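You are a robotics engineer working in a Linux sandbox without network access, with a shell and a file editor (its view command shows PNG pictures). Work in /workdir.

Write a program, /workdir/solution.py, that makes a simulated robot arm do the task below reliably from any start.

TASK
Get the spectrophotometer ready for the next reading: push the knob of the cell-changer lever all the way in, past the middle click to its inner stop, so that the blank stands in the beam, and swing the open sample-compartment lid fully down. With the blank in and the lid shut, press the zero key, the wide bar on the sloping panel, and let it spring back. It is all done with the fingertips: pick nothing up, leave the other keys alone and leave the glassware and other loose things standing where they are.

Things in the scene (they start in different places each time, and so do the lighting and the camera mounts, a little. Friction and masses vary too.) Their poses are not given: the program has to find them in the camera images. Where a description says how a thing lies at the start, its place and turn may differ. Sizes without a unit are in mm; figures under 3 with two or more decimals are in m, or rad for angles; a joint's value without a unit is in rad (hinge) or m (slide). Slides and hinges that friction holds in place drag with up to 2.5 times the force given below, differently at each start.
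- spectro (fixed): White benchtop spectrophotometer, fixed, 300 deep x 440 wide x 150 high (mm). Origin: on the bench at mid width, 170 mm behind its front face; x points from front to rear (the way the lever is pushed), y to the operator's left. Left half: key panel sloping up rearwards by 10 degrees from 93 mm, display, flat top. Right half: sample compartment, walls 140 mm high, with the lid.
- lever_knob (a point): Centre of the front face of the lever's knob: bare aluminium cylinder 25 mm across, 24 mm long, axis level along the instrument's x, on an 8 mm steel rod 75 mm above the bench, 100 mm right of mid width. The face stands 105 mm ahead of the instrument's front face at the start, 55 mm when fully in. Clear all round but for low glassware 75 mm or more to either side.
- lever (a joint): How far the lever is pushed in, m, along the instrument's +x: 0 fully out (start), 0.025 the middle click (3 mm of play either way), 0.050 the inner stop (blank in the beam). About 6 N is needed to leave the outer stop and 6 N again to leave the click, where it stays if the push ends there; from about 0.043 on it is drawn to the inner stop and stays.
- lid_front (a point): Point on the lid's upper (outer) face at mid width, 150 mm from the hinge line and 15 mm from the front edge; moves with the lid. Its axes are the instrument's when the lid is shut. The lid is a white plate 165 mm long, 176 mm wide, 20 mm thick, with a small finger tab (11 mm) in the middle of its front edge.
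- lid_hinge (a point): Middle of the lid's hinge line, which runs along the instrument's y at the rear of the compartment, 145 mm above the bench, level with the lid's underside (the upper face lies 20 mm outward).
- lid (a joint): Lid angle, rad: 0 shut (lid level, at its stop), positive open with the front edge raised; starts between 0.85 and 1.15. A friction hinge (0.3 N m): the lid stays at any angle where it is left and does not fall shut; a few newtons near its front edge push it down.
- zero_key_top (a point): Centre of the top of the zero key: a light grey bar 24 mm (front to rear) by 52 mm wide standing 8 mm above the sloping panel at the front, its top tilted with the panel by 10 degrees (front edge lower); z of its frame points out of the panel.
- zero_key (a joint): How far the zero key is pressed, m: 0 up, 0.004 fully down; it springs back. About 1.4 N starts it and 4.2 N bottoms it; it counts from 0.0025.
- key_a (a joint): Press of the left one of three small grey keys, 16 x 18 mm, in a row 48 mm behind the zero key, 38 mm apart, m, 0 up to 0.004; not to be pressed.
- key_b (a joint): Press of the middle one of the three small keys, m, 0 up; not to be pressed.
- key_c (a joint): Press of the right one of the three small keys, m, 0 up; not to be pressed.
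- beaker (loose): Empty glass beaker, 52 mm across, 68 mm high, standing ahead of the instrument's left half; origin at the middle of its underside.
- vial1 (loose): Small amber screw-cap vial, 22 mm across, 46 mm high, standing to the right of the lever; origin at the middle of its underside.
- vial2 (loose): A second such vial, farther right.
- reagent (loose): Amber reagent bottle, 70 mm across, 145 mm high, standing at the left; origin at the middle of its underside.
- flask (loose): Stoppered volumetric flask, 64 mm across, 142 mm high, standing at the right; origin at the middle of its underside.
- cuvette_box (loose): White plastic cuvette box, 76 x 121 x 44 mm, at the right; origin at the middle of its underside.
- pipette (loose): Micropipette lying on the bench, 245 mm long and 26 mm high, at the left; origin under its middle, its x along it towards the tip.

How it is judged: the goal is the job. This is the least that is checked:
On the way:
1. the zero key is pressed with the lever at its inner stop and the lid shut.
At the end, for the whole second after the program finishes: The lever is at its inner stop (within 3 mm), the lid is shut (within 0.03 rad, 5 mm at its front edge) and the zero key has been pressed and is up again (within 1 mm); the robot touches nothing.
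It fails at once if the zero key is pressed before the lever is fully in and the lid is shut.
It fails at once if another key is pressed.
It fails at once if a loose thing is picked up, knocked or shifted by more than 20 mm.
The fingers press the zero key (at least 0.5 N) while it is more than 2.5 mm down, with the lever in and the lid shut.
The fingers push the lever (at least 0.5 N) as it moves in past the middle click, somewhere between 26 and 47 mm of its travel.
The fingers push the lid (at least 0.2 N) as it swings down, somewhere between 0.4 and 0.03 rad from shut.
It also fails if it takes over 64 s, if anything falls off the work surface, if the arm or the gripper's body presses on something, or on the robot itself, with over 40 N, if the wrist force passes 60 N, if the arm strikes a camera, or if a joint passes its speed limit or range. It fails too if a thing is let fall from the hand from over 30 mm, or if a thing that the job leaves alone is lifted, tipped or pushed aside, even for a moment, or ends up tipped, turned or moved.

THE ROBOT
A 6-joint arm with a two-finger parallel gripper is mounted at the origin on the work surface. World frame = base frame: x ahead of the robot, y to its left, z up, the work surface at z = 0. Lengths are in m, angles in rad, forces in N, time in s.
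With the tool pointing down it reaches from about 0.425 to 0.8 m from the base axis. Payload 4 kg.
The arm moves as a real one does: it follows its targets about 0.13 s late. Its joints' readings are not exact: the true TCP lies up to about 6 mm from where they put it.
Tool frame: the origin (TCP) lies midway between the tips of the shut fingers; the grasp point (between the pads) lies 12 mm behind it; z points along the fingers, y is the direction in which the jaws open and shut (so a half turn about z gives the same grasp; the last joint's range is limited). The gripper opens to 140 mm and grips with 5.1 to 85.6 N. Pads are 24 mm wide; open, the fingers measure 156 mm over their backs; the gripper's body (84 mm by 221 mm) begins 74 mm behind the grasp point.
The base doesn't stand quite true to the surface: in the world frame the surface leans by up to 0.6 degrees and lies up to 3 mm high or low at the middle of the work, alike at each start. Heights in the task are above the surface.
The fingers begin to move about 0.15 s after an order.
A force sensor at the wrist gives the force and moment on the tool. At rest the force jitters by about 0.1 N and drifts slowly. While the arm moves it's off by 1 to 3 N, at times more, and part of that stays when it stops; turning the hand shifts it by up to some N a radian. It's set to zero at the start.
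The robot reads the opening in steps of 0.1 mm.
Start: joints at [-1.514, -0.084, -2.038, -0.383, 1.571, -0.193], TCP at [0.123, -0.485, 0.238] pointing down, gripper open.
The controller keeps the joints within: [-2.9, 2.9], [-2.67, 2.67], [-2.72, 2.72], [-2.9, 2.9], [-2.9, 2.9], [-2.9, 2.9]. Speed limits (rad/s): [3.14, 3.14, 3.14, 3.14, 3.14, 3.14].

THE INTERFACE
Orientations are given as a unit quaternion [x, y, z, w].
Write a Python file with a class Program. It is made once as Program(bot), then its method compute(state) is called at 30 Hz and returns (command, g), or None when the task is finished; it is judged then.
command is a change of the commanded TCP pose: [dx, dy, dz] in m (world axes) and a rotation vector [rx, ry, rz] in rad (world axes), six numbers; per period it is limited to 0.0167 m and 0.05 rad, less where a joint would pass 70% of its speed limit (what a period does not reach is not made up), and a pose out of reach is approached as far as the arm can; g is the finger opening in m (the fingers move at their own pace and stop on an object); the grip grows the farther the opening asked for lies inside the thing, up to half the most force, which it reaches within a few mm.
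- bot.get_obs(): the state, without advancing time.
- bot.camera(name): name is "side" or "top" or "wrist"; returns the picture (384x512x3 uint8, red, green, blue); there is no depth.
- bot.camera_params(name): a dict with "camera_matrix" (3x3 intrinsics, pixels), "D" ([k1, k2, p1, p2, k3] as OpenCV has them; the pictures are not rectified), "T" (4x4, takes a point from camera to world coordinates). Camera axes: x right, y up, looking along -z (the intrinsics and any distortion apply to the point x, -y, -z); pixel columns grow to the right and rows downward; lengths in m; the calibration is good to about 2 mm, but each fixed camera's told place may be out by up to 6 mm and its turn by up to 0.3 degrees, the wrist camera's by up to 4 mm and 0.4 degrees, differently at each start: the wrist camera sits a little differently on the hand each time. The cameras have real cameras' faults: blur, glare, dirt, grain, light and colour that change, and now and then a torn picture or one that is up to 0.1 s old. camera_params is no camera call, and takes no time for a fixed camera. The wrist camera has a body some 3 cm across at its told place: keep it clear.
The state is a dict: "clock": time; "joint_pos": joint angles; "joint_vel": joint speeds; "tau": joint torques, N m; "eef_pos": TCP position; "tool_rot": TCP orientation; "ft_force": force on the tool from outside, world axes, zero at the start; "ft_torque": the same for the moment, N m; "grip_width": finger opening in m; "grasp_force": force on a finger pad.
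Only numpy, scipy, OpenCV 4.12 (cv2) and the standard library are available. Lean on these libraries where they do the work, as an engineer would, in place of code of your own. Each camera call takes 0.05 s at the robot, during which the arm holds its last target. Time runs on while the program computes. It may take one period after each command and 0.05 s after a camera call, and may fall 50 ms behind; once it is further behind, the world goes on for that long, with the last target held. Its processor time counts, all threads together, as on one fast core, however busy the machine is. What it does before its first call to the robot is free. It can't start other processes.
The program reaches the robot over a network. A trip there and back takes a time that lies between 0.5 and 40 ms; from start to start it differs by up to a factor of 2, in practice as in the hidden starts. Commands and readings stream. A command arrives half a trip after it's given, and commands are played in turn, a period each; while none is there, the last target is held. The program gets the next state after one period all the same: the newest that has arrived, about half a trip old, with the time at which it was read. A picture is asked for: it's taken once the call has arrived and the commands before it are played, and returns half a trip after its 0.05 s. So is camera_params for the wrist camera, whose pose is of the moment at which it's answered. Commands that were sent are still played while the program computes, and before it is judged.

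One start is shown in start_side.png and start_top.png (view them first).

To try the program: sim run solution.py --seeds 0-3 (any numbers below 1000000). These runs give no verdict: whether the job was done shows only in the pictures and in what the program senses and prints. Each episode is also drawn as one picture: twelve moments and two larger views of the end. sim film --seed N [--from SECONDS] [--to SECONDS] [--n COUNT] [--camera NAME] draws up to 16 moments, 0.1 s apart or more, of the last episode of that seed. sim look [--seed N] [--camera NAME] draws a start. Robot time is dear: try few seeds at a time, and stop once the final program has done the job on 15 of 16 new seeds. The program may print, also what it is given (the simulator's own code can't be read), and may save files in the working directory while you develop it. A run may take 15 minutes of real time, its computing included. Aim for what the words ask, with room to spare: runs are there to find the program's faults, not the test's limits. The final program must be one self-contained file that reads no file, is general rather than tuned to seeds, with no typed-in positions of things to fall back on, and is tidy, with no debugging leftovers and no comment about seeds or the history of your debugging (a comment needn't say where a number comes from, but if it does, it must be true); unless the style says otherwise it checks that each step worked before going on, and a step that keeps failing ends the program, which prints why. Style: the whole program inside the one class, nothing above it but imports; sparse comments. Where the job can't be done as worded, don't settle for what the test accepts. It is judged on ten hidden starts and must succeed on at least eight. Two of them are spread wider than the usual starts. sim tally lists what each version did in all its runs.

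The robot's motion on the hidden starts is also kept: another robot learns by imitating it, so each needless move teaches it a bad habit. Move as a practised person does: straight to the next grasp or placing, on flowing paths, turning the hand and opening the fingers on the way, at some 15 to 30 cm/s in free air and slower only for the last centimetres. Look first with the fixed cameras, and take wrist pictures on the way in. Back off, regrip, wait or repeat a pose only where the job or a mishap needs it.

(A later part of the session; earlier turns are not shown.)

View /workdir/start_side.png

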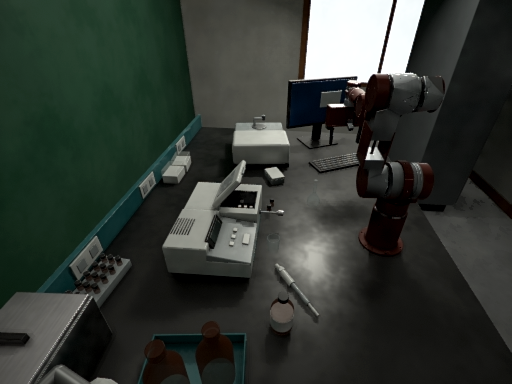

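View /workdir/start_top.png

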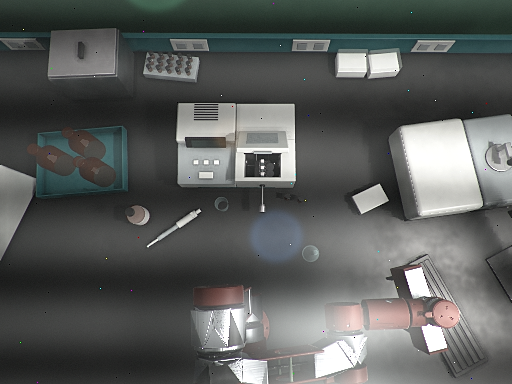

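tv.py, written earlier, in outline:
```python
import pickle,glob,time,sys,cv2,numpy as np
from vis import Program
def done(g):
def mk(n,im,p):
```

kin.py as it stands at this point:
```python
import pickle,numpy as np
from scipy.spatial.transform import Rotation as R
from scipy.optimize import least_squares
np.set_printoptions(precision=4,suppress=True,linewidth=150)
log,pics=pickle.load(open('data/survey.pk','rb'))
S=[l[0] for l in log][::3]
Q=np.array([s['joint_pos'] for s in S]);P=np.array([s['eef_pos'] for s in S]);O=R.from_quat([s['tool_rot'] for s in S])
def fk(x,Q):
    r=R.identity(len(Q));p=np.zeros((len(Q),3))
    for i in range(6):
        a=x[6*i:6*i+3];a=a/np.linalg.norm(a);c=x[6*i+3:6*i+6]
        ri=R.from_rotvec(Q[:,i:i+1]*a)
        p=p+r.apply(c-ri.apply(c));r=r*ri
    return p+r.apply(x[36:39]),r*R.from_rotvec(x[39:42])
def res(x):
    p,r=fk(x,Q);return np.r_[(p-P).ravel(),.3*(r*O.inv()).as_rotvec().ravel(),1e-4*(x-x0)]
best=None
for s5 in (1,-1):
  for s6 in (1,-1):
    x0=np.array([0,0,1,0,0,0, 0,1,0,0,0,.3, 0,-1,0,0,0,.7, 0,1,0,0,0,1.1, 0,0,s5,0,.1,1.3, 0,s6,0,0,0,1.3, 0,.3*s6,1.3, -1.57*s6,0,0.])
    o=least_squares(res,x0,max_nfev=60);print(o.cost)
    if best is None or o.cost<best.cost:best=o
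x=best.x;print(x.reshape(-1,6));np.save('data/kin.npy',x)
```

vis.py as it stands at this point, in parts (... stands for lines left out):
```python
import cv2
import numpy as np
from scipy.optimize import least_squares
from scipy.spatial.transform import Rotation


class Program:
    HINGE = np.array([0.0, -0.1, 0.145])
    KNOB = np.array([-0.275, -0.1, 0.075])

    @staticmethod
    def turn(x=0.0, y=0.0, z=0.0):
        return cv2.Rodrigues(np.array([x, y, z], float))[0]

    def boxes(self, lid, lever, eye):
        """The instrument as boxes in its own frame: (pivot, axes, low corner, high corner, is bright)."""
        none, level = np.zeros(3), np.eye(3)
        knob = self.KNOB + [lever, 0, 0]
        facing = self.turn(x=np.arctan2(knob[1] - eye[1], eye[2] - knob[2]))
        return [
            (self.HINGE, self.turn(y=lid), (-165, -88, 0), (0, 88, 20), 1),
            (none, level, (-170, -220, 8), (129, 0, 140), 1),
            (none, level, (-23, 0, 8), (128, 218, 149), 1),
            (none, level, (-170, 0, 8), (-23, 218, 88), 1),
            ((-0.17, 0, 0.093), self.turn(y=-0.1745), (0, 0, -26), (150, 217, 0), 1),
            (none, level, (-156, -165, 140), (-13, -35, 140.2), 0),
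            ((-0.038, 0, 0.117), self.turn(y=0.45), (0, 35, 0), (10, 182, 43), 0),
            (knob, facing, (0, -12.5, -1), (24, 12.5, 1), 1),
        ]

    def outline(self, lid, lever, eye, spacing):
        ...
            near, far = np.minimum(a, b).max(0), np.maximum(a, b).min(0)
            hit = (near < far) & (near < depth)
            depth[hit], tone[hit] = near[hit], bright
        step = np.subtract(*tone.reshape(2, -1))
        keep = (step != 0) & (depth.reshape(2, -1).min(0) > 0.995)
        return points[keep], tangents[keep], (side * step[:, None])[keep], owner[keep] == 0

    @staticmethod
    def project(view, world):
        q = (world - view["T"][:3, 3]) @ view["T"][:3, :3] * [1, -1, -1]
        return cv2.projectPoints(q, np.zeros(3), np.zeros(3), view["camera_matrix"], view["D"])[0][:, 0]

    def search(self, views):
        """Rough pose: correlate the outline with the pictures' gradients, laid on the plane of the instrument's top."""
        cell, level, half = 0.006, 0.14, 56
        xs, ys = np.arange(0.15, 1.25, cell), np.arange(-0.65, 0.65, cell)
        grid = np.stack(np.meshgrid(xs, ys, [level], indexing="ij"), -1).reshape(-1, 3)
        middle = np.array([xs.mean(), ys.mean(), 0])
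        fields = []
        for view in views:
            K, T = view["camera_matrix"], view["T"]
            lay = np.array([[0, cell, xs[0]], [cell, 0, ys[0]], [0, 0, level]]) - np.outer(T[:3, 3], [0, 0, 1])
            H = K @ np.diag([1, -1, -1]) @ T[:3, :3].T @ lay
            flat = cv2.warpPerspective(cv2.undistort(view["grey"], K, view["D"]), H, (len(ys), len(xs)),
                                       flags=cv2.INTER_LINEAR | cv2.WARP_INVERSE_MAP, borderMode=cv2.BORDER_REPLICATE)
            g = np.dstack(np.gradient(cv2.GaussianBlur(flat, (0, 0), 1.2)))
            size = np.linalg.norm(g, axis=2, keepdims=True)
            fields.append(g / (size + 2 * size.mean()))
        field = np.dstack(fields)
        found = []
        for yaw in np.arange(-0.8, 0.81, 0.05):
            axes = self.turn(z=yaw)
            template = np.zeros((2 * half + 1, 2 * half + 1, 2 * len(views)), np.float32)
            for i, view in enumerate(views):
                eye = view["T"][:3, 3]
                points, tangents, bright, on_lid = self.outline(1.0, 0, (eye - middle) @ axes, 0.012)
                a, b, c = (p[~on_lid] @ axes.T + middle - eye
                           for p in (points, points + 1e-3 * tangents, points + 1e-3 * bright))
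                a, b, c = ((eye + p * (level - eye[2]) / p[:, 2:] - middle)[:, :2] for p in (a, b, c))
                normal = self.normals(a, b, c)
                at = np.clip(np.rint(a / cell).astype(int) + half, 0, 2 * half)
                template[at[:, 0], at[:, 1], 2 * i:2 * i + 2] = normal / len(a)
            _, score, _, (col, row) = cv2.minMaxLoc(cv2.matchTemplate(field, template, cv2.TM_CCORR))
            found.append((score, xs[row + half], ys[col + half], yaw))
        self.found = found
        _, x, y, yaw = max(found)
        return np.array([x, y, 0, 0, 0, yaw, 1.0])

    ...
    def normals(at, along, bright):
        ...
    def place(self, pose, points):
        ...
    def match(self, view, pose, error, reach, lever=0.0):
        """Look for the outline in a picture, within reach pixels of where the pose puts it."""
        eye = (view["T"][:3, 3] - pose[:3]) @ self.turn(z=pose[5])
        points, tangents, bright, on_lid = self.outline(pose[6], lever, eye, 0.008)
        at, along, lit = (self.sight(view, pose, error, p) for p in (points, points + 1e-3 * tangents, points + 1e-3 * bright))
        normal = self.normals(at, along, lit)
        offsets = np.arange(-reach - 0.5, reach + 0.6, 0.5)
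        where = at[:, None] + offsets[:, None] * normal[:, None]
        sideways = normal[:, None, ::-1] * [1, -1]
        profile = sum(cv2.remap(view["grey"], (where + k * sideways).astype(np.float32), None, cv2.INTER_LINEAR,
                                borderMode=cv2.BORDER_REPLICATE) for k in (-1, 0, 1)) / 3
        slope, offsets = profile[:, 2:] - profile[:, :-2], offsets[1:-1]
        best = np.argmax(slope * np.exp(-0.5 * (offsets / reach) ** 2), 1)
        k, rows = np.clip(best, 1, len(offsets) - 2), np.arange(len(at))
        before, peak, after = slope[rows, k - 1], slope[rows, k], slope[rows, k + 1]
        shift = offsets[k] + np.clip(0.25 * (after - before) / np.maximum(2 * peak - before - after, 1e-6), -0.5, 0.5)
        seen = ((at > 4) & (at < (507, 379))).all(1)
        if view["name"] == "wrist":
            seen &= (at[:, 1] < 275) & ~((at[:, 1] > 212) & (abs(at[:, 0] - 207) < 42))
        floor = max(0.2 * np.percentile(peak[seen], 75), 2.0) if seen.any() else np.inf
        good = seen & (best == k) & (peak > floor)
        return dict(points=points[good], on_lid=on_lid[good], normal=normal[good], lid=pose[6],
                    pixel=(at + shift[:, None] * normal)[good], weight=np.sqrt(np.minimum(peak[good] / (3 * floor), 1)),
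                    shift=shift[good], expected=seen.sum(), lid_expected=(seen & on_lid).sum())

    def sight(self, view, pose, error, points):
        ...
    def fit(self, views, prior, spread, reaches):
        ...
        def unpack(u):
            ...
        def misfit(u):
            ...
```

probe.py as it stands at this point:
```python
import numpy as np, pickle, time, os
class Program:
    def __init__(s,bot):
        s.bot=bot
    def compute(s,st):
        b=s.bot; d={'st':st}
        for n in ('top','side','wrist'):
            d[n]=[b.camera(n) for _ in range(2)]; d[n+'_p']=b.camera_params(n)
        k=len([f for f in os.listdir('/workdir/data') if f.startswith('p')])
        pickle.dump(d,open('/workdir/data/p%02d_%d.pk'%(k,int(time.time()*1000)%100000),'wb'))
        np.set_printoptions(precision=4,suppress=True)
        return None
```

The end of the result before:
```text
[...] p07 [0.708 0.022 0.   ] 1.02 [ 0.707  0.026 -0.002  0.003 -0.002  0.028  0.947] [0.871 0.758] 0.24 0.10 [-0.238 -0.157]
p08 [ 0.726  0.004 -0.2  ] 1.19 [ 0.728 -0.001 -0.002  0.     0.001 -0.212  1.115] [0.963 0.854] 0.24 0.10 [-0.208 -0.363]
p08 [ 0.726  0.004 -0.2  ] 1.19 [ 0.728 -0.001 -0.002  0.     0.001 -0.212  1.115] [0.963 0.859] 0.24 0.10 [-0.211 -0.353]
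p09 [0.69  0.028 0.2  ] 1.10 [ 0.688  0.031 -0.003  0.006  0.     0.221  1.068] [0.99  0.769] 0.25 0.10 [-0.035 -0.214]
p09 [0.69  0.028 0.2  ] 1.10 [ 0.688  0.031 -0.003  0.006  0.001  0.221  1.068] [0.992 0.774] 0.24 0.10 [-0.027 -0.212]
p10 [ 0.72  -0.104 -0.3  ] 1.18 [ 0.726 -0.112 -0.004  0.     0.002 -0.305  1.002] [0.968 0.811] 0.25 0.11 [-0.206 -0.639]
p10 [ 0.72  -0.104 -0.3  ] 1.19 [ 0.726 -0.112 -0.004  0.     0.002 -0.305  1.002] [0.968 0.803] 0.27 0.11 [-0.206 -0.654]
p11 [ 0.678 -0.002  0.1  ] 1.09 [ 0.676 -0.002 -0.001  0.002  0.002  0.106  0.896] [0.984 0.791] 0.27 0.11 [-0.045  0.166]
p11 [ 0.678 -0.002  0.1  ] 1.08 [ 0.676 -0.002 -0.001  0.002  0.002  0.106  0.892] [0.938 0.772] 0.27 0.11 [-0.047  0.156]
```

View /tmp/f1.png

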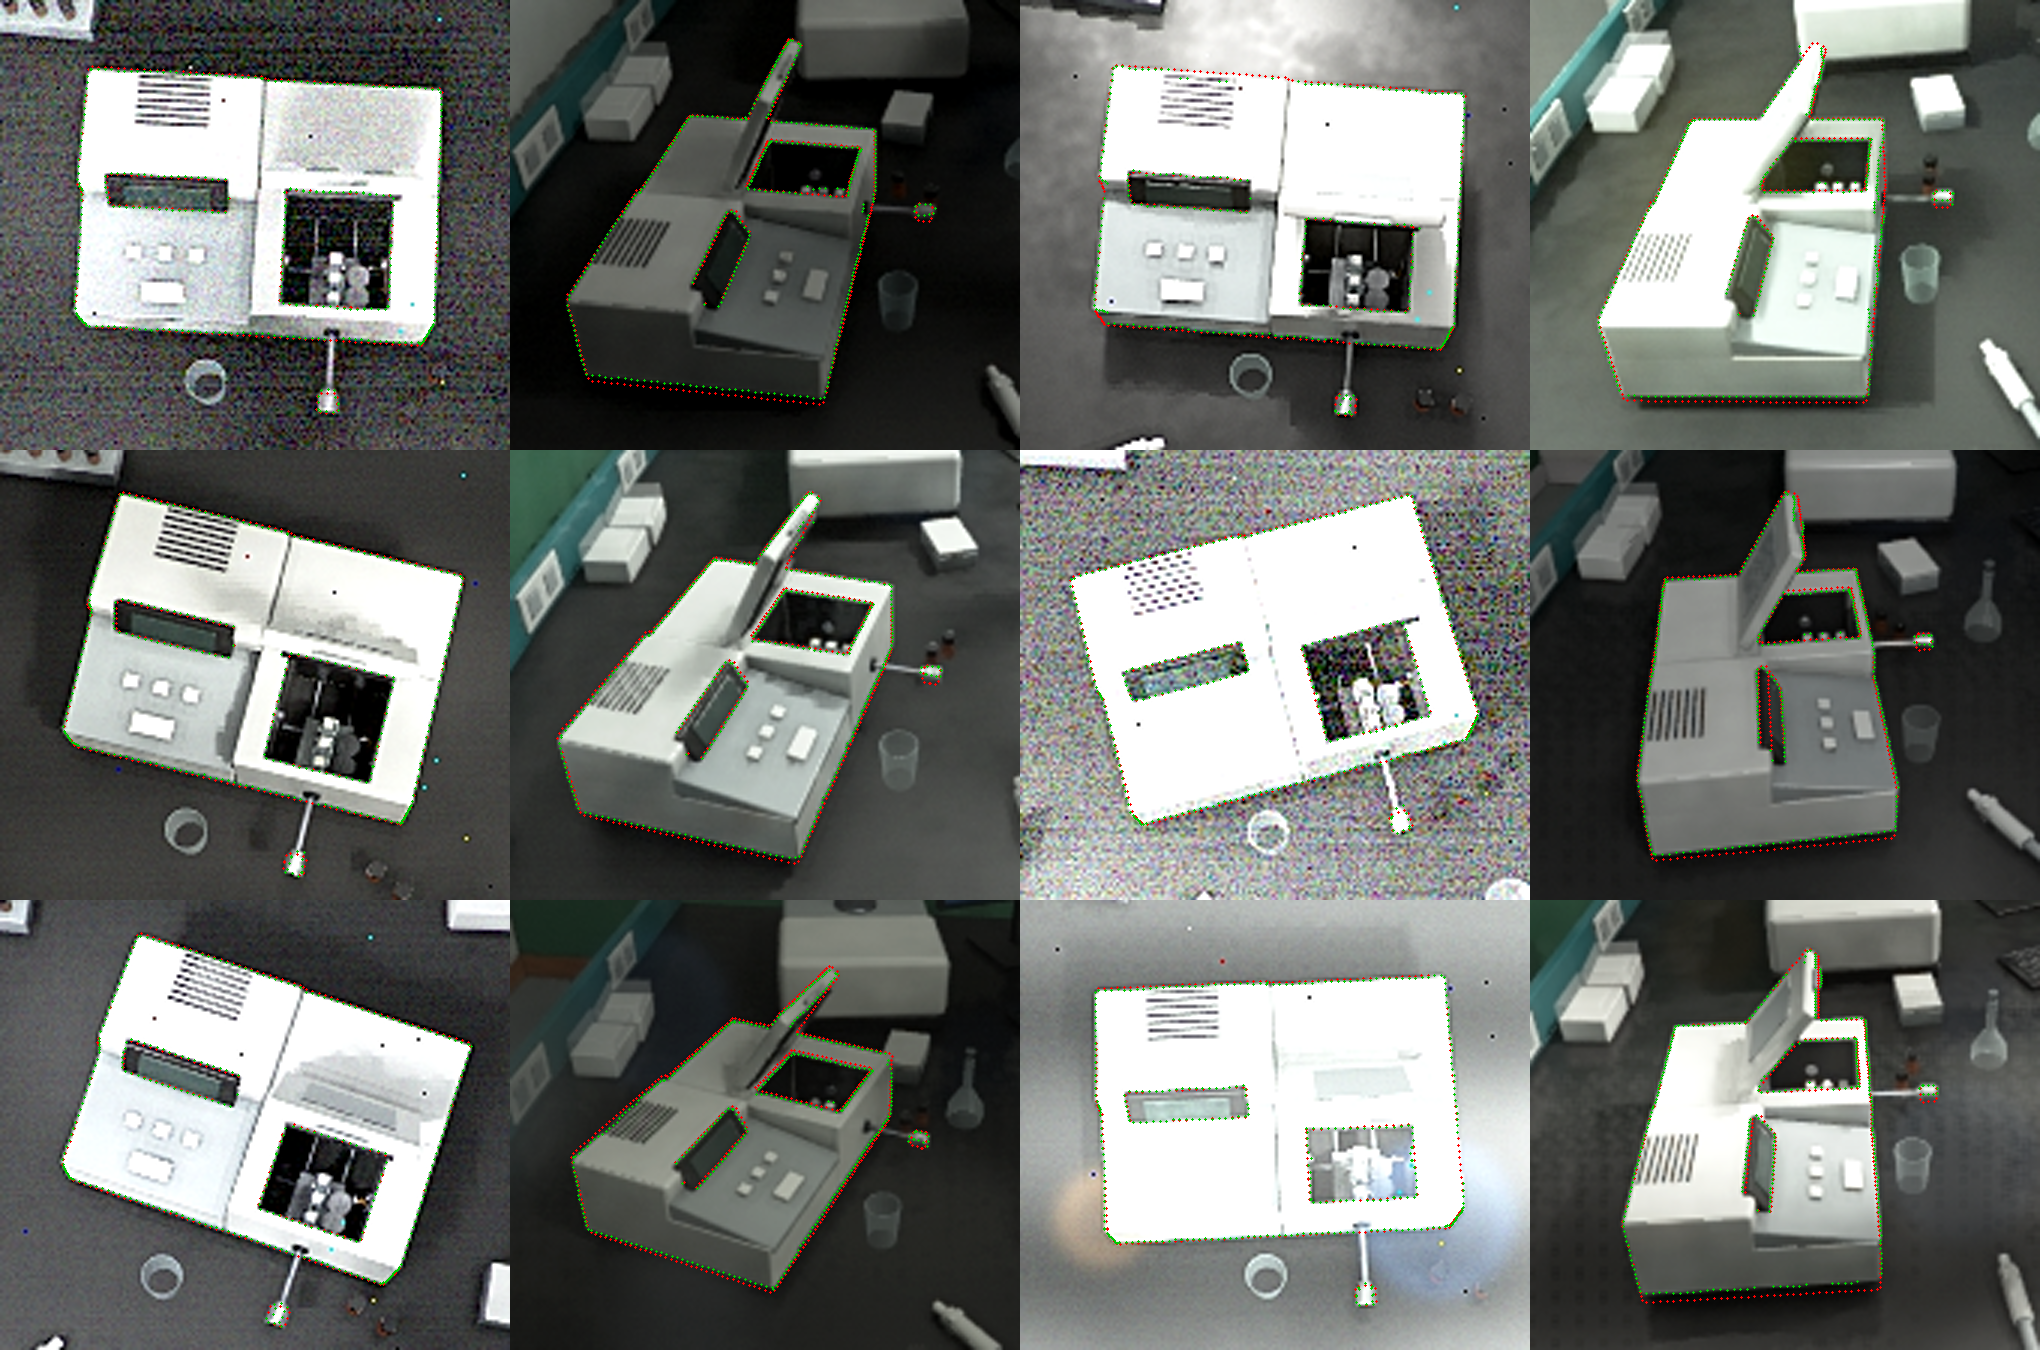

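```bash
cd /workdir; sed -i 's/(-170, -220, 8)/(-170, -220, 15)/; s/(-23, 0, 8)/(-23, 0, 15)/; s/(-170, 0, 8)/(-170, 0, 15)/' vis.py; cat > tv2.py <<'E'
from tv import *
import collections
P=Program();acc=collections.defaultdict(list)
def stat(v,pose,e,m):
    eye=(v['T'][:3,3]-pose[:3])@P.turn(z=pose[5]);B=P.boxes(pose[6],0,eye)
    for p,s in zip(m['points'],m['shift']+e[7]):
        for i,(pv,ax,lo,hi,_) in enumerate(B):
            q=(p-pv)@ax*1e3
            if (q>np.array(lo)-.01).all() and (q<np.array(hi)+.01).all():
                c=''.join('-' if abs(a-l)<.01 else '+' if abs(a-h)<.01 else '.' for a,l,h in zip(q,lo,hi))
                if c.count('.')==1: acc[i,c,v['name']].append(s*np.linalg.norm(p-eye)/v['camera_matrix'][0,0]*1e3);break
for f in sorted(glob.glob('data/p*')):
    d=pickle.load(open(f,'rb'))
    V=[mk(n,d[n][0],d[n+'_p']) for n in('top','side')]
    pose,q=done(P.fit(V,P.search(V),[.05,.05,.003,.005,.005,.1,.15],(6,4,3,2)));print(pose,np.array(q),np.hypot(*P.place(pose,P.KNOB-[.035,0,0])[:2]))
    if 'p00' in f:p0=pose
    for v,e,m in zip(V,P.dbg[1],P.dbg[0]):stat(v,pose,e,m)
log,pics=pickle.load(open('data/survey.pk','rb'));ims=[]
for n,im,p,st in pics:
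    if n!='wrist':continue
    v=mk(n,im,p);v['spread']=[.002]*3+[.003]*3+[.05,.5];v['sigma']=3;t=time.process_time()
    pose,q=done(P.fit([v],p0,[.005,.005,.005,.007,.007,.01,.03],(14,7,3)));print((pose-p0)*1e3,q,time.process_time()-t,(P.place(pose,P.KNOB)-P.place(p0,P.KNOB))*1e3)
    stat(v,pose,P.dbg[1][0],P.dbg[0][0]);ims.append(draw(P,v,pose,P.dbg[1][0],P.dbg[0][0],1,512,384))
cv2.imwrite('/tmp/z.png',np.vstack([np.hstack(ims[i:i+3]) for i in (0,3,6)]))
for k in sorted(acc):
    if len(acc[k])>12:print(k,len(acc[k]),'%.1f'%np.median(acc[k]))
E
OMP_NUM_THREADS=1 python3 tv2.py
```

View /tmp/z.png

```text
[ 0.709 -0.01  -0.002  0.005  0.005  0.077  1.096] [0.979 0.893] 0.429291375525299
[ 0.73   0.009 -0.002  0.005  0.002  0.14   0.945] [0.984 0.917] 0.457545924967855
[ 0.726  0.005 -0.001  0.002  0.001 -0.07   1.032] [0.942 0.83 ] 0.41681838962934403
[ 0.711  0.033 -0.005  0.005  0.003  0.13   1.027] [0.934 0.883] 0.42986691549744604
[ 0.714  0.002 -0.003  0.003  0.002 -0.05   0.862] [0.978 0.89 ] 0.4074600338220365
[ 0.648 -0.086  0.     0.003  0.002  0.095  0.894] [0.903 0.903] 0.4097803490853468
[ 0.732 -0.013 -0.002  0.002  0.001 -0.046  1.15 ] [0.983 0.94 ] 0.4296298777681983
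[ 0.707  0.026 -0.002  0.004 -0.001  0.028  0.948] [0.87  0.865] 0.408377263351197
[ 0.727  0.001 -0.002  0.     0.003 -0.212  1.113] [0.961 0.929] 0.40453927568338294
[ 0.688  0.031 -0.003  0.006  0.001  0.221  1.068] [0.987 0.86 ] 0.42929869274598603
[ 0.725 -0.11  -0.004  0.     0.003 -0.305  1.004] [0.962 0.886] 0.4152920977799328
[ 0.676 -0.004 -0.001  0.004  0.002  0.105  0.898] [0.992 0.857] 0.4024419848562098
[-3.222  5.902 -2.941  2.004  0.815  0.256  0.   ] [np.float64(0.6987951807228916)] 0.02951310100000004 [-3.119  5.688 -2.918]
[-5.783  4.293 -1.855  2.162  2.808  2.126  0.   ] [np.float64(0.9010416666666666)] 0.030093321999999922 [-5.299  3.58  -1.301]
[-4.569  3.511 -4.688 -0.551 -2.085  0.794  0.   ] [np.float64(0.8095238095238095)] 0.02881808099999983 [-4.633  3.33  -5.206]
[-6.059  4.018 -3.311 -2.767  1.233  2.046  4.349] [np.float64(0.826530612244898)] 0.029560200999999786 [-5.732  3.689 -2.695]
[-4.414  3.733 -2.342 -1.972  0.862 -0.577 -5.186] [np.float64(0.5935828877005348)] 0.02917888099999999 [-4.429  4.04  -1.908]
[-6.159  3.949 -4.071  0.347  2.574  4.332 17.987] [np.float64(0.7162629757785467)] 0.030679571000000294 [-5.433  2.785 -3.399]
[-5.578  4.204 -3.287 -1.157  1.526 -0.246  9.072] [np.float64(0.6653225806451613)] 0.030357110999999826 [-5.498  4.364 -2.751]
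[-5.689  2.919 -2.864  8.279  1.624  2.199 10.881] [np.float64(0.7167832167832168)] 0.030996251999999558 [-5.252  1.724 -3.252]
[-4.526  5.645 -4.448 -1.666  3.53   3.757 12.141] [np.float64(0.7058823529411765)] 0.03163814199999937 [-3.809  4.791 -3.312]
(0, '--.', 'side') 13 1.8
(0, '-.+', 'side') 65 -0.1
(0, '-.-', 'side') 188 1.2
(0, '-.-', 'top') 162 -0.2
(0, '-.-', 'wrist') 23 0.1
(0, '.+-', 'side') 89 -0.3
(0, '.+-', 'wrist') 19 0.5
(0, '.-+', 'side') 159 0.1
(0, '.--', 'side') 45 2.0
(1, '+-.', 'wrist') 15 0.3
(1, '+.+', 'side') 309 0.2
(1, '+.+', 'top') 323 1.1
(1, '+.+', 'wrist') 44 0.4
(1, '-+.', 'side') 30 -1.9
(1, '-+.', 'wrist') 18 0.2
(1, '--.', 'side') 102 -1.4
(1, '--.', 'top') 179 -0.1
(1, '--.', 'wrist') 43 -0.1
(1, '-.+', 'side') 132 -0.7
(1, '-.+', 'wrist') 108 -0.7
(1, '-.-', 'side') 184 0.4
(1, '-.-', 'top') 307 0.4
(1, '-.-', 'wrist') 103 0.1
(1, '.-+', 'side') 337 0.5
(1, '.-+', 'top') 441 -0.5
(1, '.-+', 'wrist') 63 0.1
(1, '.--', 'wrist') 58 0.7
(2, '++.', 'side') 188 -1.0
(2, '++.', 'wrist') 16 -0.2
(2, '+.+', 'side') 324 0.9
(2, '+.+', 'top') 311 1.2
(2, '+.+', 'wrist') 73 0.4
(2, '-+.', 'top') 48 0.9
(2, '.++', 'top') 216 -0.5
(2, '.++', 'wrist') 29 0.2
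(2, '.+-', 'side') 216 1.3
(2, '.+-', 'wrist') 18 -0.1
(3, '-+.', 'side') 41 -1.0
(3, '-+.', 'top') 98 -0.1
(3, '-+.', 'wrist') 27 -0.1
(3, '-.-', 'side') 188 -0.0
(3, '-.-', 'top') 312 0.8
(3, '-.-', 'wrist') 100 -0.7
(3, '.+-', 'side') 216 2.0
(3, '.+-', 'wrist') 18 -0.2
(4, '-.+', 'side') 135 -2.9
(4, '-.+', 'wrist') 62 -3.1
(4, '.++', 'top') 210 -0.9
(4, '.++', 'wrist') 73 -0.6
(5, '+.+', 'side') 94 -2.3
(5, '+.+', 'top') 16 -0.3
(5, '+.-', 'side') 62 1.5
(5, '+.-', 'top') 16 -0.2
(5, '-.+', 'side') 191 -1.0
(5, '-.+', 'top') 191 -0.2
(5, '-.+', 'wrist') 127 -0.4
(5, '-.-', 'side') 191 -1.0
(5, '-.-', 'top') 191 -0.2
(5, '-.-', 'wrist') 127 -0.4
(5, '.++', 'top') 164 -0.9
(5, '.++', 'wrist') 84 -0.2
(5, '.+-', 'side') 204 0.7
(5, '.+-', 'top') 164 -0.9
(5, '.+-', 'wrist') 76 0.0
(5, '.-+', 'side') 171 -4.3
(5, '.-+', 'top') 164 -0.6
(5, '.-+', 'wrist') 68 -0.0
(5, '.--', 'top') 164 -0.6
(5, '.--', 'wrist') 51 0.1
(6, '+-.', 'top') 17 -0.8
(6, '+.+', 'side') 216 0.8
(6, '+.+', 'top') 216 1.3
(6, '+.+', 'wrist') 72 2.0
(6, '-+.', 'top') 60 0.7
(6, '-+.', 'wrist') 20 0.2
(6, '--.', 'side') 60 -3.7
(6, '--.', 'top') 15 -0.5
(6, '--.', 'wrist') 19 -0.2
(6, '-.-', 'side') 216 -0.3
(6, '-.-', 'top') 216 -0.0
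(6, '-.-', 'wrist') 110 -0.1
(7, '+.+', 'side') 17 -2.7
(7, '+.+', 'top') 35 -4.0
(7, '+.-', 'side') 14 -0.7
(7, '-.+', 'side') 25 -2.1
(7, '-.+', 'wrist') 14 -1.8
(7, '-.-', 'side') 15 -2.4
(7, '-.-', 'top') 36 0.7
(7, '.++', 'side') 36 9.2
(7, '.++', 'top') 36 1.9
(7, '.+-', 'side') 36 9.2
(7, '.+-', 'top') 36 1.8
(7, '.-+', 'side') 36 0.2
(7, '.-+', 'top') 36 4.0
(7, '.-+', 'wrist') 16 -0.6
(7, '.--', 'side') 36 0.2
(7, '.--', 'top') 36 4.1
```

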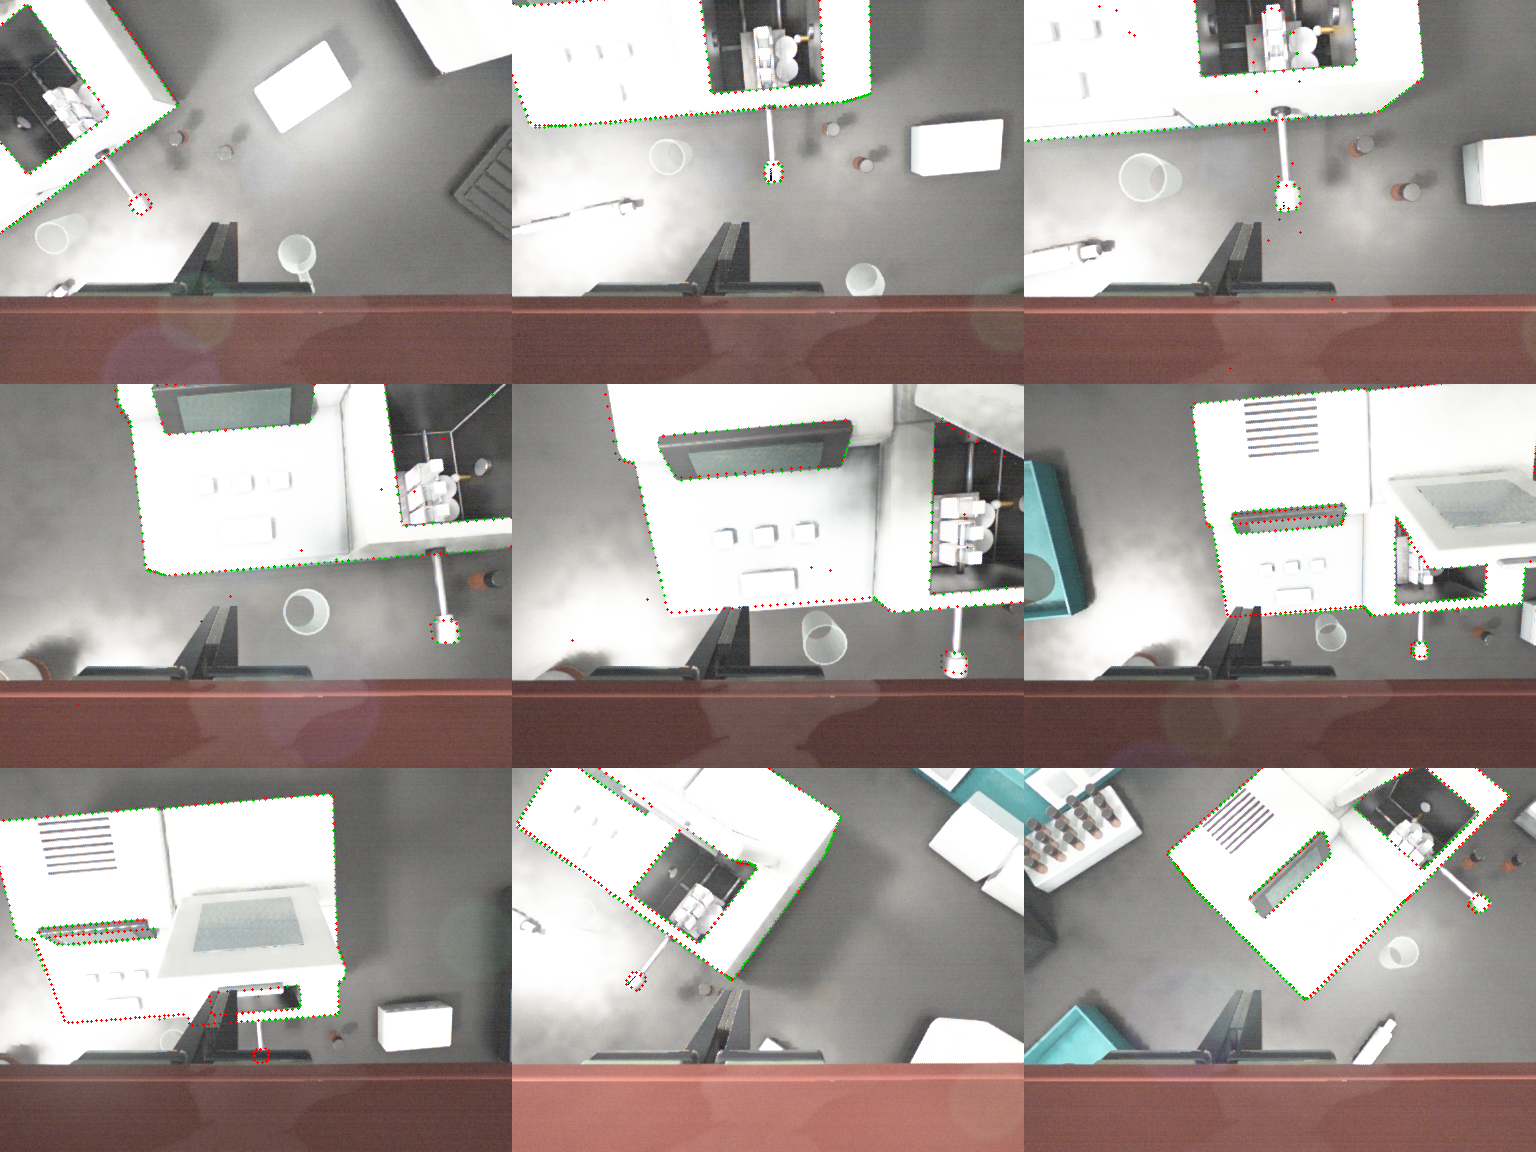

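```bash
cd /workdir; cat > solution.py <<'E'
from collections import deque

import cv2
import numpy as np
from scipy.ndimage import gaussian_filter1d
from scipy.optimize import least_squares
from scipy.spatial.transform import Rotation


class Program:
    """Pushes the lever in, swings the lid shut and presses the zero key, all with the shut fingertips.

    The instrument's pose is (x, y, z, roll, pitch, yaw, lid angle). The hand's poses are planned in the
    instrument's frame as (x, y, z, yaw, pitch): pointing down at pitch 0, back at the robot when positive.
    """

    PERIOD = 1 / 30
    TRIES = 3
    HINGE = np.array([0.0, -0.1, 0.145])
    KNOB = np.array([-0.275, -0.1, 0.075])
    KEY = np.array([-0.141, 0.109, 0.106])
    PANEL_SLOPE = np.radians(10)
    TRAVEL = 0.05
    HALF_PAD = 0.012
    FAST, CREEP = 0.27, 0.015

    class Failure(Exception):
        pass

    def __init__(self, bot):
        cv2.setNumThreads(1)
        self.bot = bot
        self.history = deque(maxlen=20)
        self.looking = None
        self.steps = self.job()

    def compute(self, state):
        self.state = state
        self.history.append(state)
        try:
            return next(self.steps), 0.0
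        except StopIteration:
            return None
        except self.Failure as failure:
            print("Stopped:", failure)
            return None

    # The job

    def job(self):
        self.locate()
        self.frame = self.pose.copy()
        self.target = self.state["eef_pos"].copy(), Rotation.from_quat(self.state["tool_rot"])
        self.hand = self.measured()
        for step in (self.push_lever, self.shut_lid, self.press_key):
            for attempt in range(self.TRIES):
                fault = yield from step(attempt)
                if not fault:
                    break
                print(fault)
            else:
                raise self.Failure(fault)
        print("Lever in, lid shut, zero key pressed and released.")

    def push_lever(self, attempt):
        x, y, z = self.KNOB - [self.HALF_PAD, 0, 0.006]
        ready, stop = x - 0.028, x + self.TRAVEL
        lean = self.lean([ready, y, z])
        route = [([ready, y, 0.195, 0, lean], self.FAST),
                 ([ready, y, z, 0, lean], 0.16),
                 ([x - 0.002, y, z, 0, self.lean([x, y, z])], 0.07),
                 ([stop - 0.006, y, z, 0, 0], 0.06),
                 ([stop + 0.014, y, z, 0, 0], self.CREEP)]
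        looked, rest = False, None
        for command in self.follow(route):
            yield command
            here = self.measured()
            if not looked and here[2] < 0.165:
                looked, self.looking = True, self.refine()
            if here[2] > z + 0.012 or here[0] < x - 0.012:
                rest = self.force(5)
                continue
            push = (rest - self.force())[0]
            if push > 30 or (push > 10 and here[0] > stop - 0.006):
                break
        self.hand[0] = here[0]
        return None

    def shut_lid(self, attempt):
        here = self.hand
        arm = 0.14
        first = self.pose[6] + 0.13

        def on_lid(angle):
            return [*(self.HINGE + self.turn(y=angle) @ [-arm, 0, 0.02] + [self.HALF_PAD, 0, 0]), 0, 0]

        edge = self.HINGE + self.turn(y=self.pose[6]) @ [-0.176, 0, 0.01]
        over = edge[2] + 0.035
        shut = on_lid(0)
        route = [(here + [-0.015, 0, 0.012, 0, 0], 0.12),
                 ([here[0] - 0.01, edge[1], 0.19, 0, 0], self.FAST),
                 ([edge[0] - 0.06, edge[1], over, 0, 0], self.FAST),
                 ([on_lid(first)[0] + 0.005, edge[1], over, 0, 0], 0.22),
                 (on_lid(first), 0.15)]
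        route += [(on_lid(a), 0.08 if a > first - 0.2 else 0.13) for a in np.linspace(first, 0.05, 25)[1:]]
        route += [(np.add(shut, [0, 0, -0.014, 0, 0]), self.CREEP)]
        rest, behind = None, False
        for command in self.follow(route):
            yield command
            here = self.measured()
            if not behind:
                rest, behind = self.force(5), here[0] > edge[0]
                continue
            push = self.force() - rest
            if np.linalg.norm(push) > 25 or (push[2] > 12 and here[2] < shut[2] + 0.015):
                break
        self.hand[2] = here[2]
        return None

    def press_key(self, attempt):
        normal = self.turn(y=-self.PANEL_SLOPE)[:, 2]

        def above_key(height):
            return [*(self.KEY + height * normal), 0, -self.PANEL_SLOPE]

        clear = self.hand[2] + 0.025
        route = [([*self.hand[:2], clear, 0, 0], 0.15),
                 ([self.KEY[0] - 0.008, 0.06, clear, 0, -0.8 * self.PANEL_SLOPE], self.FAST),
                 (above_key(0.045), 0.22),
                 (above_key(0.008), 0.12),
                 (above_key(-0.016), self.CREEP)]
        for command in self.follow(route):
            yield command
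            height = (self.measured()[:3] - self.KEY) @ normal
            if height > 0.008:
                rest = self.force(4)
                continue
            if (self.force() - rest) @ normal > 8:
                break
        self.hand = np.array(above_key(height))
        yield from self.follow([(above_key(0.04), 0.15)])
        for _ in range(5):
            yield self.command()
        return None

    # Motion

    def lean(self, point):
        """Pitch that keeps the elbow off its limit at a point close to the base."""
        radius = np.hypot(*self.place(self.pose, np.array(point))[:2])
        return np.clip((0.425 - radius) / 0.26, 0, 0.3)

    def follow(self, route):
        """Commands along (pose, speed) legs; smoothing in time rounds the corners and ramps the speed."""
        poses = np.array([self.hand] + [pose for pose, _ in route])
        legs = np.diff(poses, axis=0)
        spans = np.maximum(np.linalg.norm(legs[:, :3], axis=1) / [speed for _, speed in route],
                           np.linalg.norm(legs[:, 3:], axis=1) / 1.0)
        knots = np.r_[0, np.cumsum(spans)]
        clock = np.arange(-0.2, knots[-1] + 0.24, self.PERIOD)
        path = np.column_stack([np.interp(clock, knots, axis) for axis in poses.T])
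        for self.hand in gaussian_filter1d(path, 0.1 / self.PERIOD, axis=0, mode="nearest", truncate=2.3):
            yield self.command()

    def command(self):
        """The step to self.hand; meanwhile a wrist picture is worked on and its correction eased in."""
        if self.looking and next(self.looking, "done") == "done":
            self.looking = None
        self.frame += 0.25 * (self.pose - self.frame)
        position = self.place(self.frame, self.hand[:3])
        rotation = Rotation.from_euler("ZYX", [self.frame[5] + self.hand[3], self.hand[4], np.pi])
        step = np.r_[position - self.target[0], (rotation * self.target[1].inv()).as_rotvec()]
        step /= max(1, np.linalg.norm(step[:3]) / 0.016, np.linalg.norm(step[3:]) / 0.048)
        self.target = self.target[0] + step[:3], Rotation.from_rotvec(step[3:]) * self.target[1]
        return step

    def measured(self):
        yaw, pitch, _ = Rotation.from_quat(self.state["tool_rot"]).as_euler("ZYX")
        return np.r_[(self.state["eef_pos"] - self.frame[:3]) @ self.axes(self.frame), yaw - self.frame[5], pitch]

    def force(self, count=1):
        """Force on the tool in the instrument's axes: the median of the last count readings."""
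        return np.median([s["ft_force"] for s in self.history][-count:], axis=0) @ self.axes(self.frame)

    # Seeing

    def locate(self):
        for _ in range(self.TRIES):
            views = [self.view(name, self.bot.camera(name), self.bot.camera_params(name)) for name in ("top", "side")]
            rough = self.search(views)
            *_, (pose, shares) = self.fit(views, rough, [0.05, 0.05, 0.003, 0.005, 0.005, 0.1, 0.12], (6, 4, 3, 2))
            if min(shares) > 0.55:
                self.pose = pose
                return
        raise self.Failure("the instrument was not found in the fixed cameras' pictures")

    def refine(self):
        """Correct the pose from a wrist picture taken on the move, a little work per period."""
        picture = self.bot.camera("wrist")
        taken = self.bot.get_obs()["clock"] - 0.05
        view = self.view("wrist", picture, self.wrist)
        yield

    def view(self, name, picture, params):
        grey = cv2.GaussianBlur(cv2.cvtColor(picture, cv2.COLOR_RGB2GRAY).astype(np.float32), (0, 0), 0.7)
        shift, sigma = (0.002, 2.0) if name == "wrist" else (0.003, 1.5)
        return dict(params, name=name, grey=grey, velocity=np.zeros(3), sigma=sigma,
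                    spread=[shift] * 3 + [0.003] * 3 + [0.05, 0.5])

    def search(self, views):
        """Rough pose: correlate the outline with the pictures' gradients, laid on the plane of the instrument's top."""
        cell, level, half = 0.007, 0.14, 48
        xs, ys = np.arange(0.1, 1.3, cell), np.arange(-0.7, 0.7, cell)
        middle = np.array([xs.mean(), ys.mean(), 0])
        fields = []
        for view in views:
            K, T = view["camera_matrix"], view["T"]
            lay = np.array([[0, cell, xs[0]], [cell, 0, ys[0]], [0, 0, level]]) - np.outer(T[:3, 3], [0, 0, 1])
            flat = cv2.warpPerspective(cv2.undistort(view["grey"], K, view["D"]),
                                       K @ np.diag([1, -1, -1]) @ T[:3, :3].T @ lay, (len(ys), len(xs)),
                                       flags=cv2.INTER_LINEAR | cv2.WARP_INVERSE_MAP, borderMode=cv2.BORDER_REPLICATE)
            gradient = np.dstack(np.gradient(cv2.GaussianBlur(flat, (0, 0), 1.2)))
            size = np.linalg.norm(gradient, axis=2, keepdims=True)
            fields.append(gradient / (size + 2 * size.mean() + 1e-6))
        field, found = np.dstack(fields), []
        for yaw in np.arange(-0.72, 0.73, 0.06):
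            axes = self.turn(z=yaw)
            template = np.zeros((2 * half + 1, 2 * half + 1, field.shape[2]), np.float32)
            for i, view in enumerate(views):
                eye = view["T"][:3, 3]
                *trio, on_lid = self.outline(1.0, (eye - middle) @ axes, 0.014)
                rays = [p[~on_lid] @ axes.T + middle - eye for p in trio]
                at, along, lit = ((eye + r * (level - eye[2]) / r[:, 2:] - middle)[:, :2] for r in rays)
                rows, cols = np.clip(np.rint(at / cell).astype(int) + half, 0, 2 * half).T
                template[rows, cols, 2 * i:2 * i + 2] = self.normals(at, along, lit) / len(at)
            _, score, _, (col, row) = cv2.minMaxLoc(cv2.matchTemplate(field, template, cv2.TM_CCORR))
            found.append((score, xs[row + half], ys[col + half], yaw))
        _, x, y, yaw = max(found)
        return np.array([x, y, 0, 0, 0, yaw, 1.0])

    def fit(self, views, prior, spread, reaches):
        """Fit the pose and each camera's errors to the pictures' edges.

        Yields None between rounds, and last the pose with the share of the outline found in each view.
        """
        scale = np.r_[spread, np.concatenate([view["spread"] for view in views])]

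        def unpack(u):
            return prior + (u * scale)[:7], (u * scale)[7:].reshape(len(views), -1)

        def misfit(u, matches, soft):
            pose, errors = unpack(u)
            terms = [u]
            for view, error, m in zip(views, errors, matches):
                swung = (m["points"] - self.HINGE) @ self.turn(y=m["lid"] - pose[6]) + self.HINGE
                pixels = self.project(view, pose, error, np.where(m["on_lid"][:, None], swung, m["points"]))
                d = ((pixels - m["pixels"]) * m["normals"]).sum(1) - error[7]
                terms.append(m["weights"] * np.sign(d) * soft * np.sqrt(np.log1p((d / soft) ** 2)) / view["sigma"])
            return np.concatenate(terms)

        def match_all(u, reach):
            pose, errors = unpack(u)
            return [self.match(view, pose, error, reach) for view, error in zip(views, errors)]

        u = np.zeros(len(scale))
        for reach in reaches:
            u = least_squares(misfit, u, method="lm", max_nfev=4, x_scale=1.0, args=(match_all(u, reach), reach / 4)).x
            yield None
        self.dbg = match_all(u, 3), unpack(u)[1]
        yield unpack(u)[0], [m["share"] for m in match_all(u, 3)]

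    def match(self, view, pose, error, reach):
        """Look for the outline in a picture, within reach pixels of where the pose puts it."""
        *trio, on_lid = self.outline(pose[6], (view["T"][:3, 3] - pose[:3]) @ self.axes(pose), view.get("spacing", 0.008))
        at, along, lit = (self.project(view, pose, error, p) for p in trio)
        seen = ((at > 4) & (at < (507, 379))).all(1)
        if view["name"] == "wrist":
            hidden_by_hand = (at[:, 1] > 275) | ((at[:, 1] > 212) & (abs(at[:, 0] - 207) < 42))
            seen &= ~hidden_by_hand
        if not seen.any():
            raise self.Failure("the instrument is out of the %s camera's view" % view["name"])
        points, on_lid, at, normals = trio[0][seen], on_lid[seen], at[seen], self.normals(at[seen], along[seen], lit[seen])
        offsets = np.arange(-reach - 0.5, reach + 0.6, 0.5)
        across, sideways = at[:, None] + offsets[:, None] * normals[:, None], normals[:, None, ::-1] * [1, -1]
        profile = np.mean([cv2.remap(view["grey"], (across + k * sideways).astype(np.float32), None, cv2.INTER_LINEAR,
                                     borderMode=cv2.BORDER_REPLICATE) for k in (-1, 0, 1)], axis=0)
        slope, offsets = profile[:, 2:] - profile[:, :-2], offsets[1:-1]
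        best = np.argmax(slope * np.exp(-0.5 * (offsets / reach) ** 2), 1)
        k = np.clip(best, 1, len(offsets) - 2)
        before, peak, after = (slope[np.arange(len(at)), k + i] for i in (-1, 0, 1))
        shift = offsets[k] + np.clip(0.25 * (after - before) / np.maximum(2 * peak - before - after, 1e-6), -0.5, 0.5)
        floor = max(0.2 * np.percentile(peak, 75), 2.0)
        good = (best == k) & (peak > floor)
        return dict(points=points[good], on_lid=on_lid[good], normals=normals[good], lid=pose[6],
                    pixels=(at + shift[:, None] * normals)[good], weights=np.sqrt(np.minimum(peak[good] / (3 * floor), 1)),
                    share=np.mean(good & (abs(shift + error[7]) < view["sigma"] / 1.5)))

    def project(self, view, pose, error, points):
        """Pixels of instrument points; error starts with the camera's shift, its turn and the picture's age."""
        T, K, (k1, k2, p1, p2, k3) = view["T"], view["camera_matrix"], view["D"]
        q = (self.place(pose, points) - T[:3, 3] - error[:3] + error[6] * view["velocity"]) @ T[:3, :3] @ self.turn(*error[3:6])
        x, y = (q[:, :2] * [1, -1] / np.maximum(-q[:, 2:], 1e-6)).T
        r2 = np.minimum(x * x + y * y, 1.5)
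        radial = 1 + r2 * (k1 + r2 * (k2 + r2 * k3))
        x, y = x * radial + 2 * p1 * x * y + p2 * (r2 + 2 * x * x), y * radial + 2 * p2 * x * y + p1 * (r2 + 2 * y * y)
        return np.c_[x, y] * K.diagonal()[:2] + K[:2, 2]

    # The instrument's shape

    def boxes(self, lid, eye):
        """The instrument as boxes, lid first: (pivot in m, axes, low and high corner in mm, whether it is bright)."""
        origin, level = np.zeros(3), np.eye(3)
        facing = self.turn(x=np.arctan2(self.KNOB[1] - eye[1], eye[2] - self.KNOB[2]))
        return [
            (self.HINGE, self.turn(y=lid), (-165, -88, 0), (0, 88, 20), 1),
            (origin, level, (-170, -220, 15), (128, 0, 140), 1),  # right half
            (origin, level, (-23, 0, 15), (127, 218, 149), 1),  # left half, rear
            (origin, level, (-170, 0, 15), (-23, 218, 88), 1),  # left half, front
            ((-0.17, 0, 0.093), self.turn(y=-self.PANEL_SLOPE), (-3, 0, -12), (150, 217, 0), 1),  # panel
            (origin, level, (-156, -164, 140), (-13, -35, 140.2), 0),  # compartment
            ((-0.038, 0, 0.117), self.turn(y=0.45), (0, 35, 0), (11, 182, 43), 0),  # display
            (self.KNOB, facing, (-1, -12.5, -0.1), (24, 12.5, 0.1), 1),  # knob
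            (self.KNOB, facing, (24, -4, -0.1), (105, 4, 0.1), 1),  # rod
        ]

    def outline(self, lid, eye, spacing):
        """Points on the bright/dark borders seen from eye.

        Returns them, the same moved 1 mm along the border and 1 mm to its bright side, and which are on the lid.
        """
        boxes = self.boxes(lid, eye)
        points, tangents, on_lid = [], [], []
        for i, (pivot, axes, low, high, _) in enumerate(boxes):
            low, high = np.array(low) / 1e3, np.array(high) / 1e3
            for k in range(3):
                n = int((high[k] - low[k]) / spacing)
                p = np.empty((4, n, 3))
                p[..., k] = low[k] + (np.arange(n) + 0.5) / max(n, 1) * (high[k] - low[k])
                p[..., k - 1] = np.array([low, low, high, high])[:, k - 1, None]
                p[..., k - 2] = np.array([low, high, low, high])[:, k - 2, None]
                points.append(p.reshape(-1, 3) @ axes.T + pivot)
                tangents.append(np.tile(axes[:, k], (4 * n, 1)))
                on_lid.append(np.full(4 * n, i == 0))
        points, tangents, on_lid = map(np.concatenate, (points, tangents, on_lid))
        side = np.cross(tangents, points - eye)
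        side /= np.linalg.norm(side, axis=1, keepdims=True) + 1e-12
        rays = np.r_[points + 1e-4 * side, points - 1e-4 * side] - eye
        depth, tone = np.full(len(rays), np.inf), np.zeros(len(rays))
        for pivot, axes, low, high, bright in boxes:
            start, inverse = (eye - pivot) @ axes, 1 / (axes.T @ rays.T + 1e-12)
            a, b = ((np.array(corner) / 1e3 - start)[:, None] * inverse for corner in (low, high))
            near, far = np.minimum(a, b).max(0), np.maximum(a, b).min(0)
            hit = (0 < near) & (near < far) & (near < depth)
            depth[hit], tone[hit] = near[hit], bright
        step = np.subtract(*tone.reshape(2, -1))
        keep = (step != 0) & (depth.reshape(2, -1).min(0) > 0.995)
        return points[keep], (points + 1e-3 * tangents)[keep], (points + 1e-3 * side * step[:, None])[keep], on_lid[keep]

    @staticmethod
    def normals(at, along, lit):
        n = (along - at)[:, ::-1] * [1, -1]
        n /= np.linalg.norm(n, axis=1, keepdims=True) + 1e-12
        return n * np.sign((n * (lit - at)).sum(1, keepdims=True))

    @staticmethod
    def turn(x=0.0, y=0.0, z=0.0):
        return cv2.Rodrigues(np.array([x, y, z], float))[0]

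    def axes(self, pose):
        return self.turn(z=pose[5]) @ self.turn(pose[3], pose[4])

    def place(self, pose, points):
        return points @ self.axes(pose).T + pose[:3]
E
python3 - <<'E'
s=open('/workdir/solution.py').read()
a=s.index('        picture = self.bot.camera("wrist")');b=s.index('    def view(')
s=s[:a]+'''        picture, later = self.bot.camera("wrist"), self.bot.get_obs()
        states = [*self.history, later]
        clock, track = [s["clock"] for s in states], np.array([s["eef_pos"] for s in states])
        earlier, position = (np.array([np.interp(later["clock"] - age, clock, axis) for axis in track.T])
                             for age in (0.15, 0.05))
        view = self.view("wrist", picture, self.wrist)
        view.update(T=self.transform(position, later["tool_rot"]) @ self.mount, velocity=(position - earlier) / 0.1,
                    spacing=0.005)
        yield
        for result in self.fit([view], self.pose, [0.005, 0.005, 0.004, 0.003, 0.003, 0.005, 0.001], (14, 7, 3)):
            yield
        pose, (share,) = result
        moved = self.place(pose, self.KNOB) - self.place(self.pose, self.KNOB)
        if share > 0.45 and np.linalg.norm(moved) < 0.016:
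            self.pose = pose

'''+s[b:]
s=s.replace('''        self.locate()
''','''        self.wrist = self.bot.camera_params("wrist")
        self.mount = np.linalg.inv(self.transform(self.state["eef_pos"], self.state["tool_rot"])) @ self.wrist["T"]
        self.locate()
''')
s=s.replace('''    def axes(self, pose):''','''    @staticmethod
    def transform(position, quaternion):
        return np.r_[np.c_[Rotation.from_quat(quaternion).as_matrix(), position], [[0, 0, 0, 1]]]

    def axes(self, pose):''')
s=s.replace("        self.dbg = match_all(u, 3), unpack(u)[1]\n","")
open('/workdir/solution.py','w').write(s)
E
cat > mkdev.py <<'E'
import sys
s=open('/workdir/solution.py').read().replace('class Program:','class Base:')
s+='''

import pickle,time
class Program(Base):
    def __init__(s,bot):
        super().__init__(bot); s.log=[]; s.fits=[]; s.stage=''
        for n in ('push_lever','shut_lid','press_key'):
            def w(*a,f=getattr(s,n),n=n):
                s.stage=n
                return (yield from f(*a))
            setattr(s,n,w)
    def view(s,n,p,q):
        v=super().view(n,p,q); v['rgb']=p; return v
    def fit(s,views,prior,spread,reaches):
        for r in super().fit(views,prior,spread,reaches):
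            if r:
                s.fits.append((views,prior.copy(),r,list(s.history)))
                print('t=%.2f'%s.state['clock'],[v['name'] for v in views],r[0].round(3),np.round(r[1],2),'knob moved',((s.place(r[0],s.KNOB)-s.place(prior,s.KNOB))*1e3).round(1))
            yield r
    def compute(s,st):
        t=time.process_time(); r=super().compute(st); t=time.process_time()-t
        if hasattr(s,'hand'): s.log.append(dict(st,stage=s.stage,hand=np.array(s.hand),meas=s.measured(),f=s.force(),cpu=t,cmd=None if r is None else r[0]))
        if r is None and s.fits:
            p=s.fits[0][2][0]; n='/workdir/data/r_%d_%d.pk'%(time.time()%100000,p[0]*1e4)
            pickle.dump((s.log,s.fits),open(n,'wb')); print(n)
        return r
'''
if len(sys.argv)>1: s+=open(sys.argv[1]).read()
open('/workdir/dev.py','w').write(s)
E
python3 mkdev.py; sim run dev.py --seeds 0
```

```text
seed 0: ran (14.9 s, 0.33 s of it while the program computed)
  peaks (forces smoothed over 0.04 s; joint_speed as a share of its limit): {'wrist_N': 32.3, 'joint_speed': 0.35}
  printed:
    t=0.00 ['top', 'side'] [ 0.709 -0.011 -0.002  0.006  0.003  0.078  1.097] [0.98 0.9 ] knob moved [ 2.2 -9.4 -1.8]
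    t=2.95 ['wrist'] [ 0.703 -0.007 -0.003  0.006  0.003  0.079  1.097] [0.89] knob moved [-5.5  3.9 -0.6]
    Lever in, lid shut, zero key pressed and released.
    /workdir/data/r_19073_7088.pk
seed 0 drawn, picture: /workdir/pics/film_14_0.png
1 run
```

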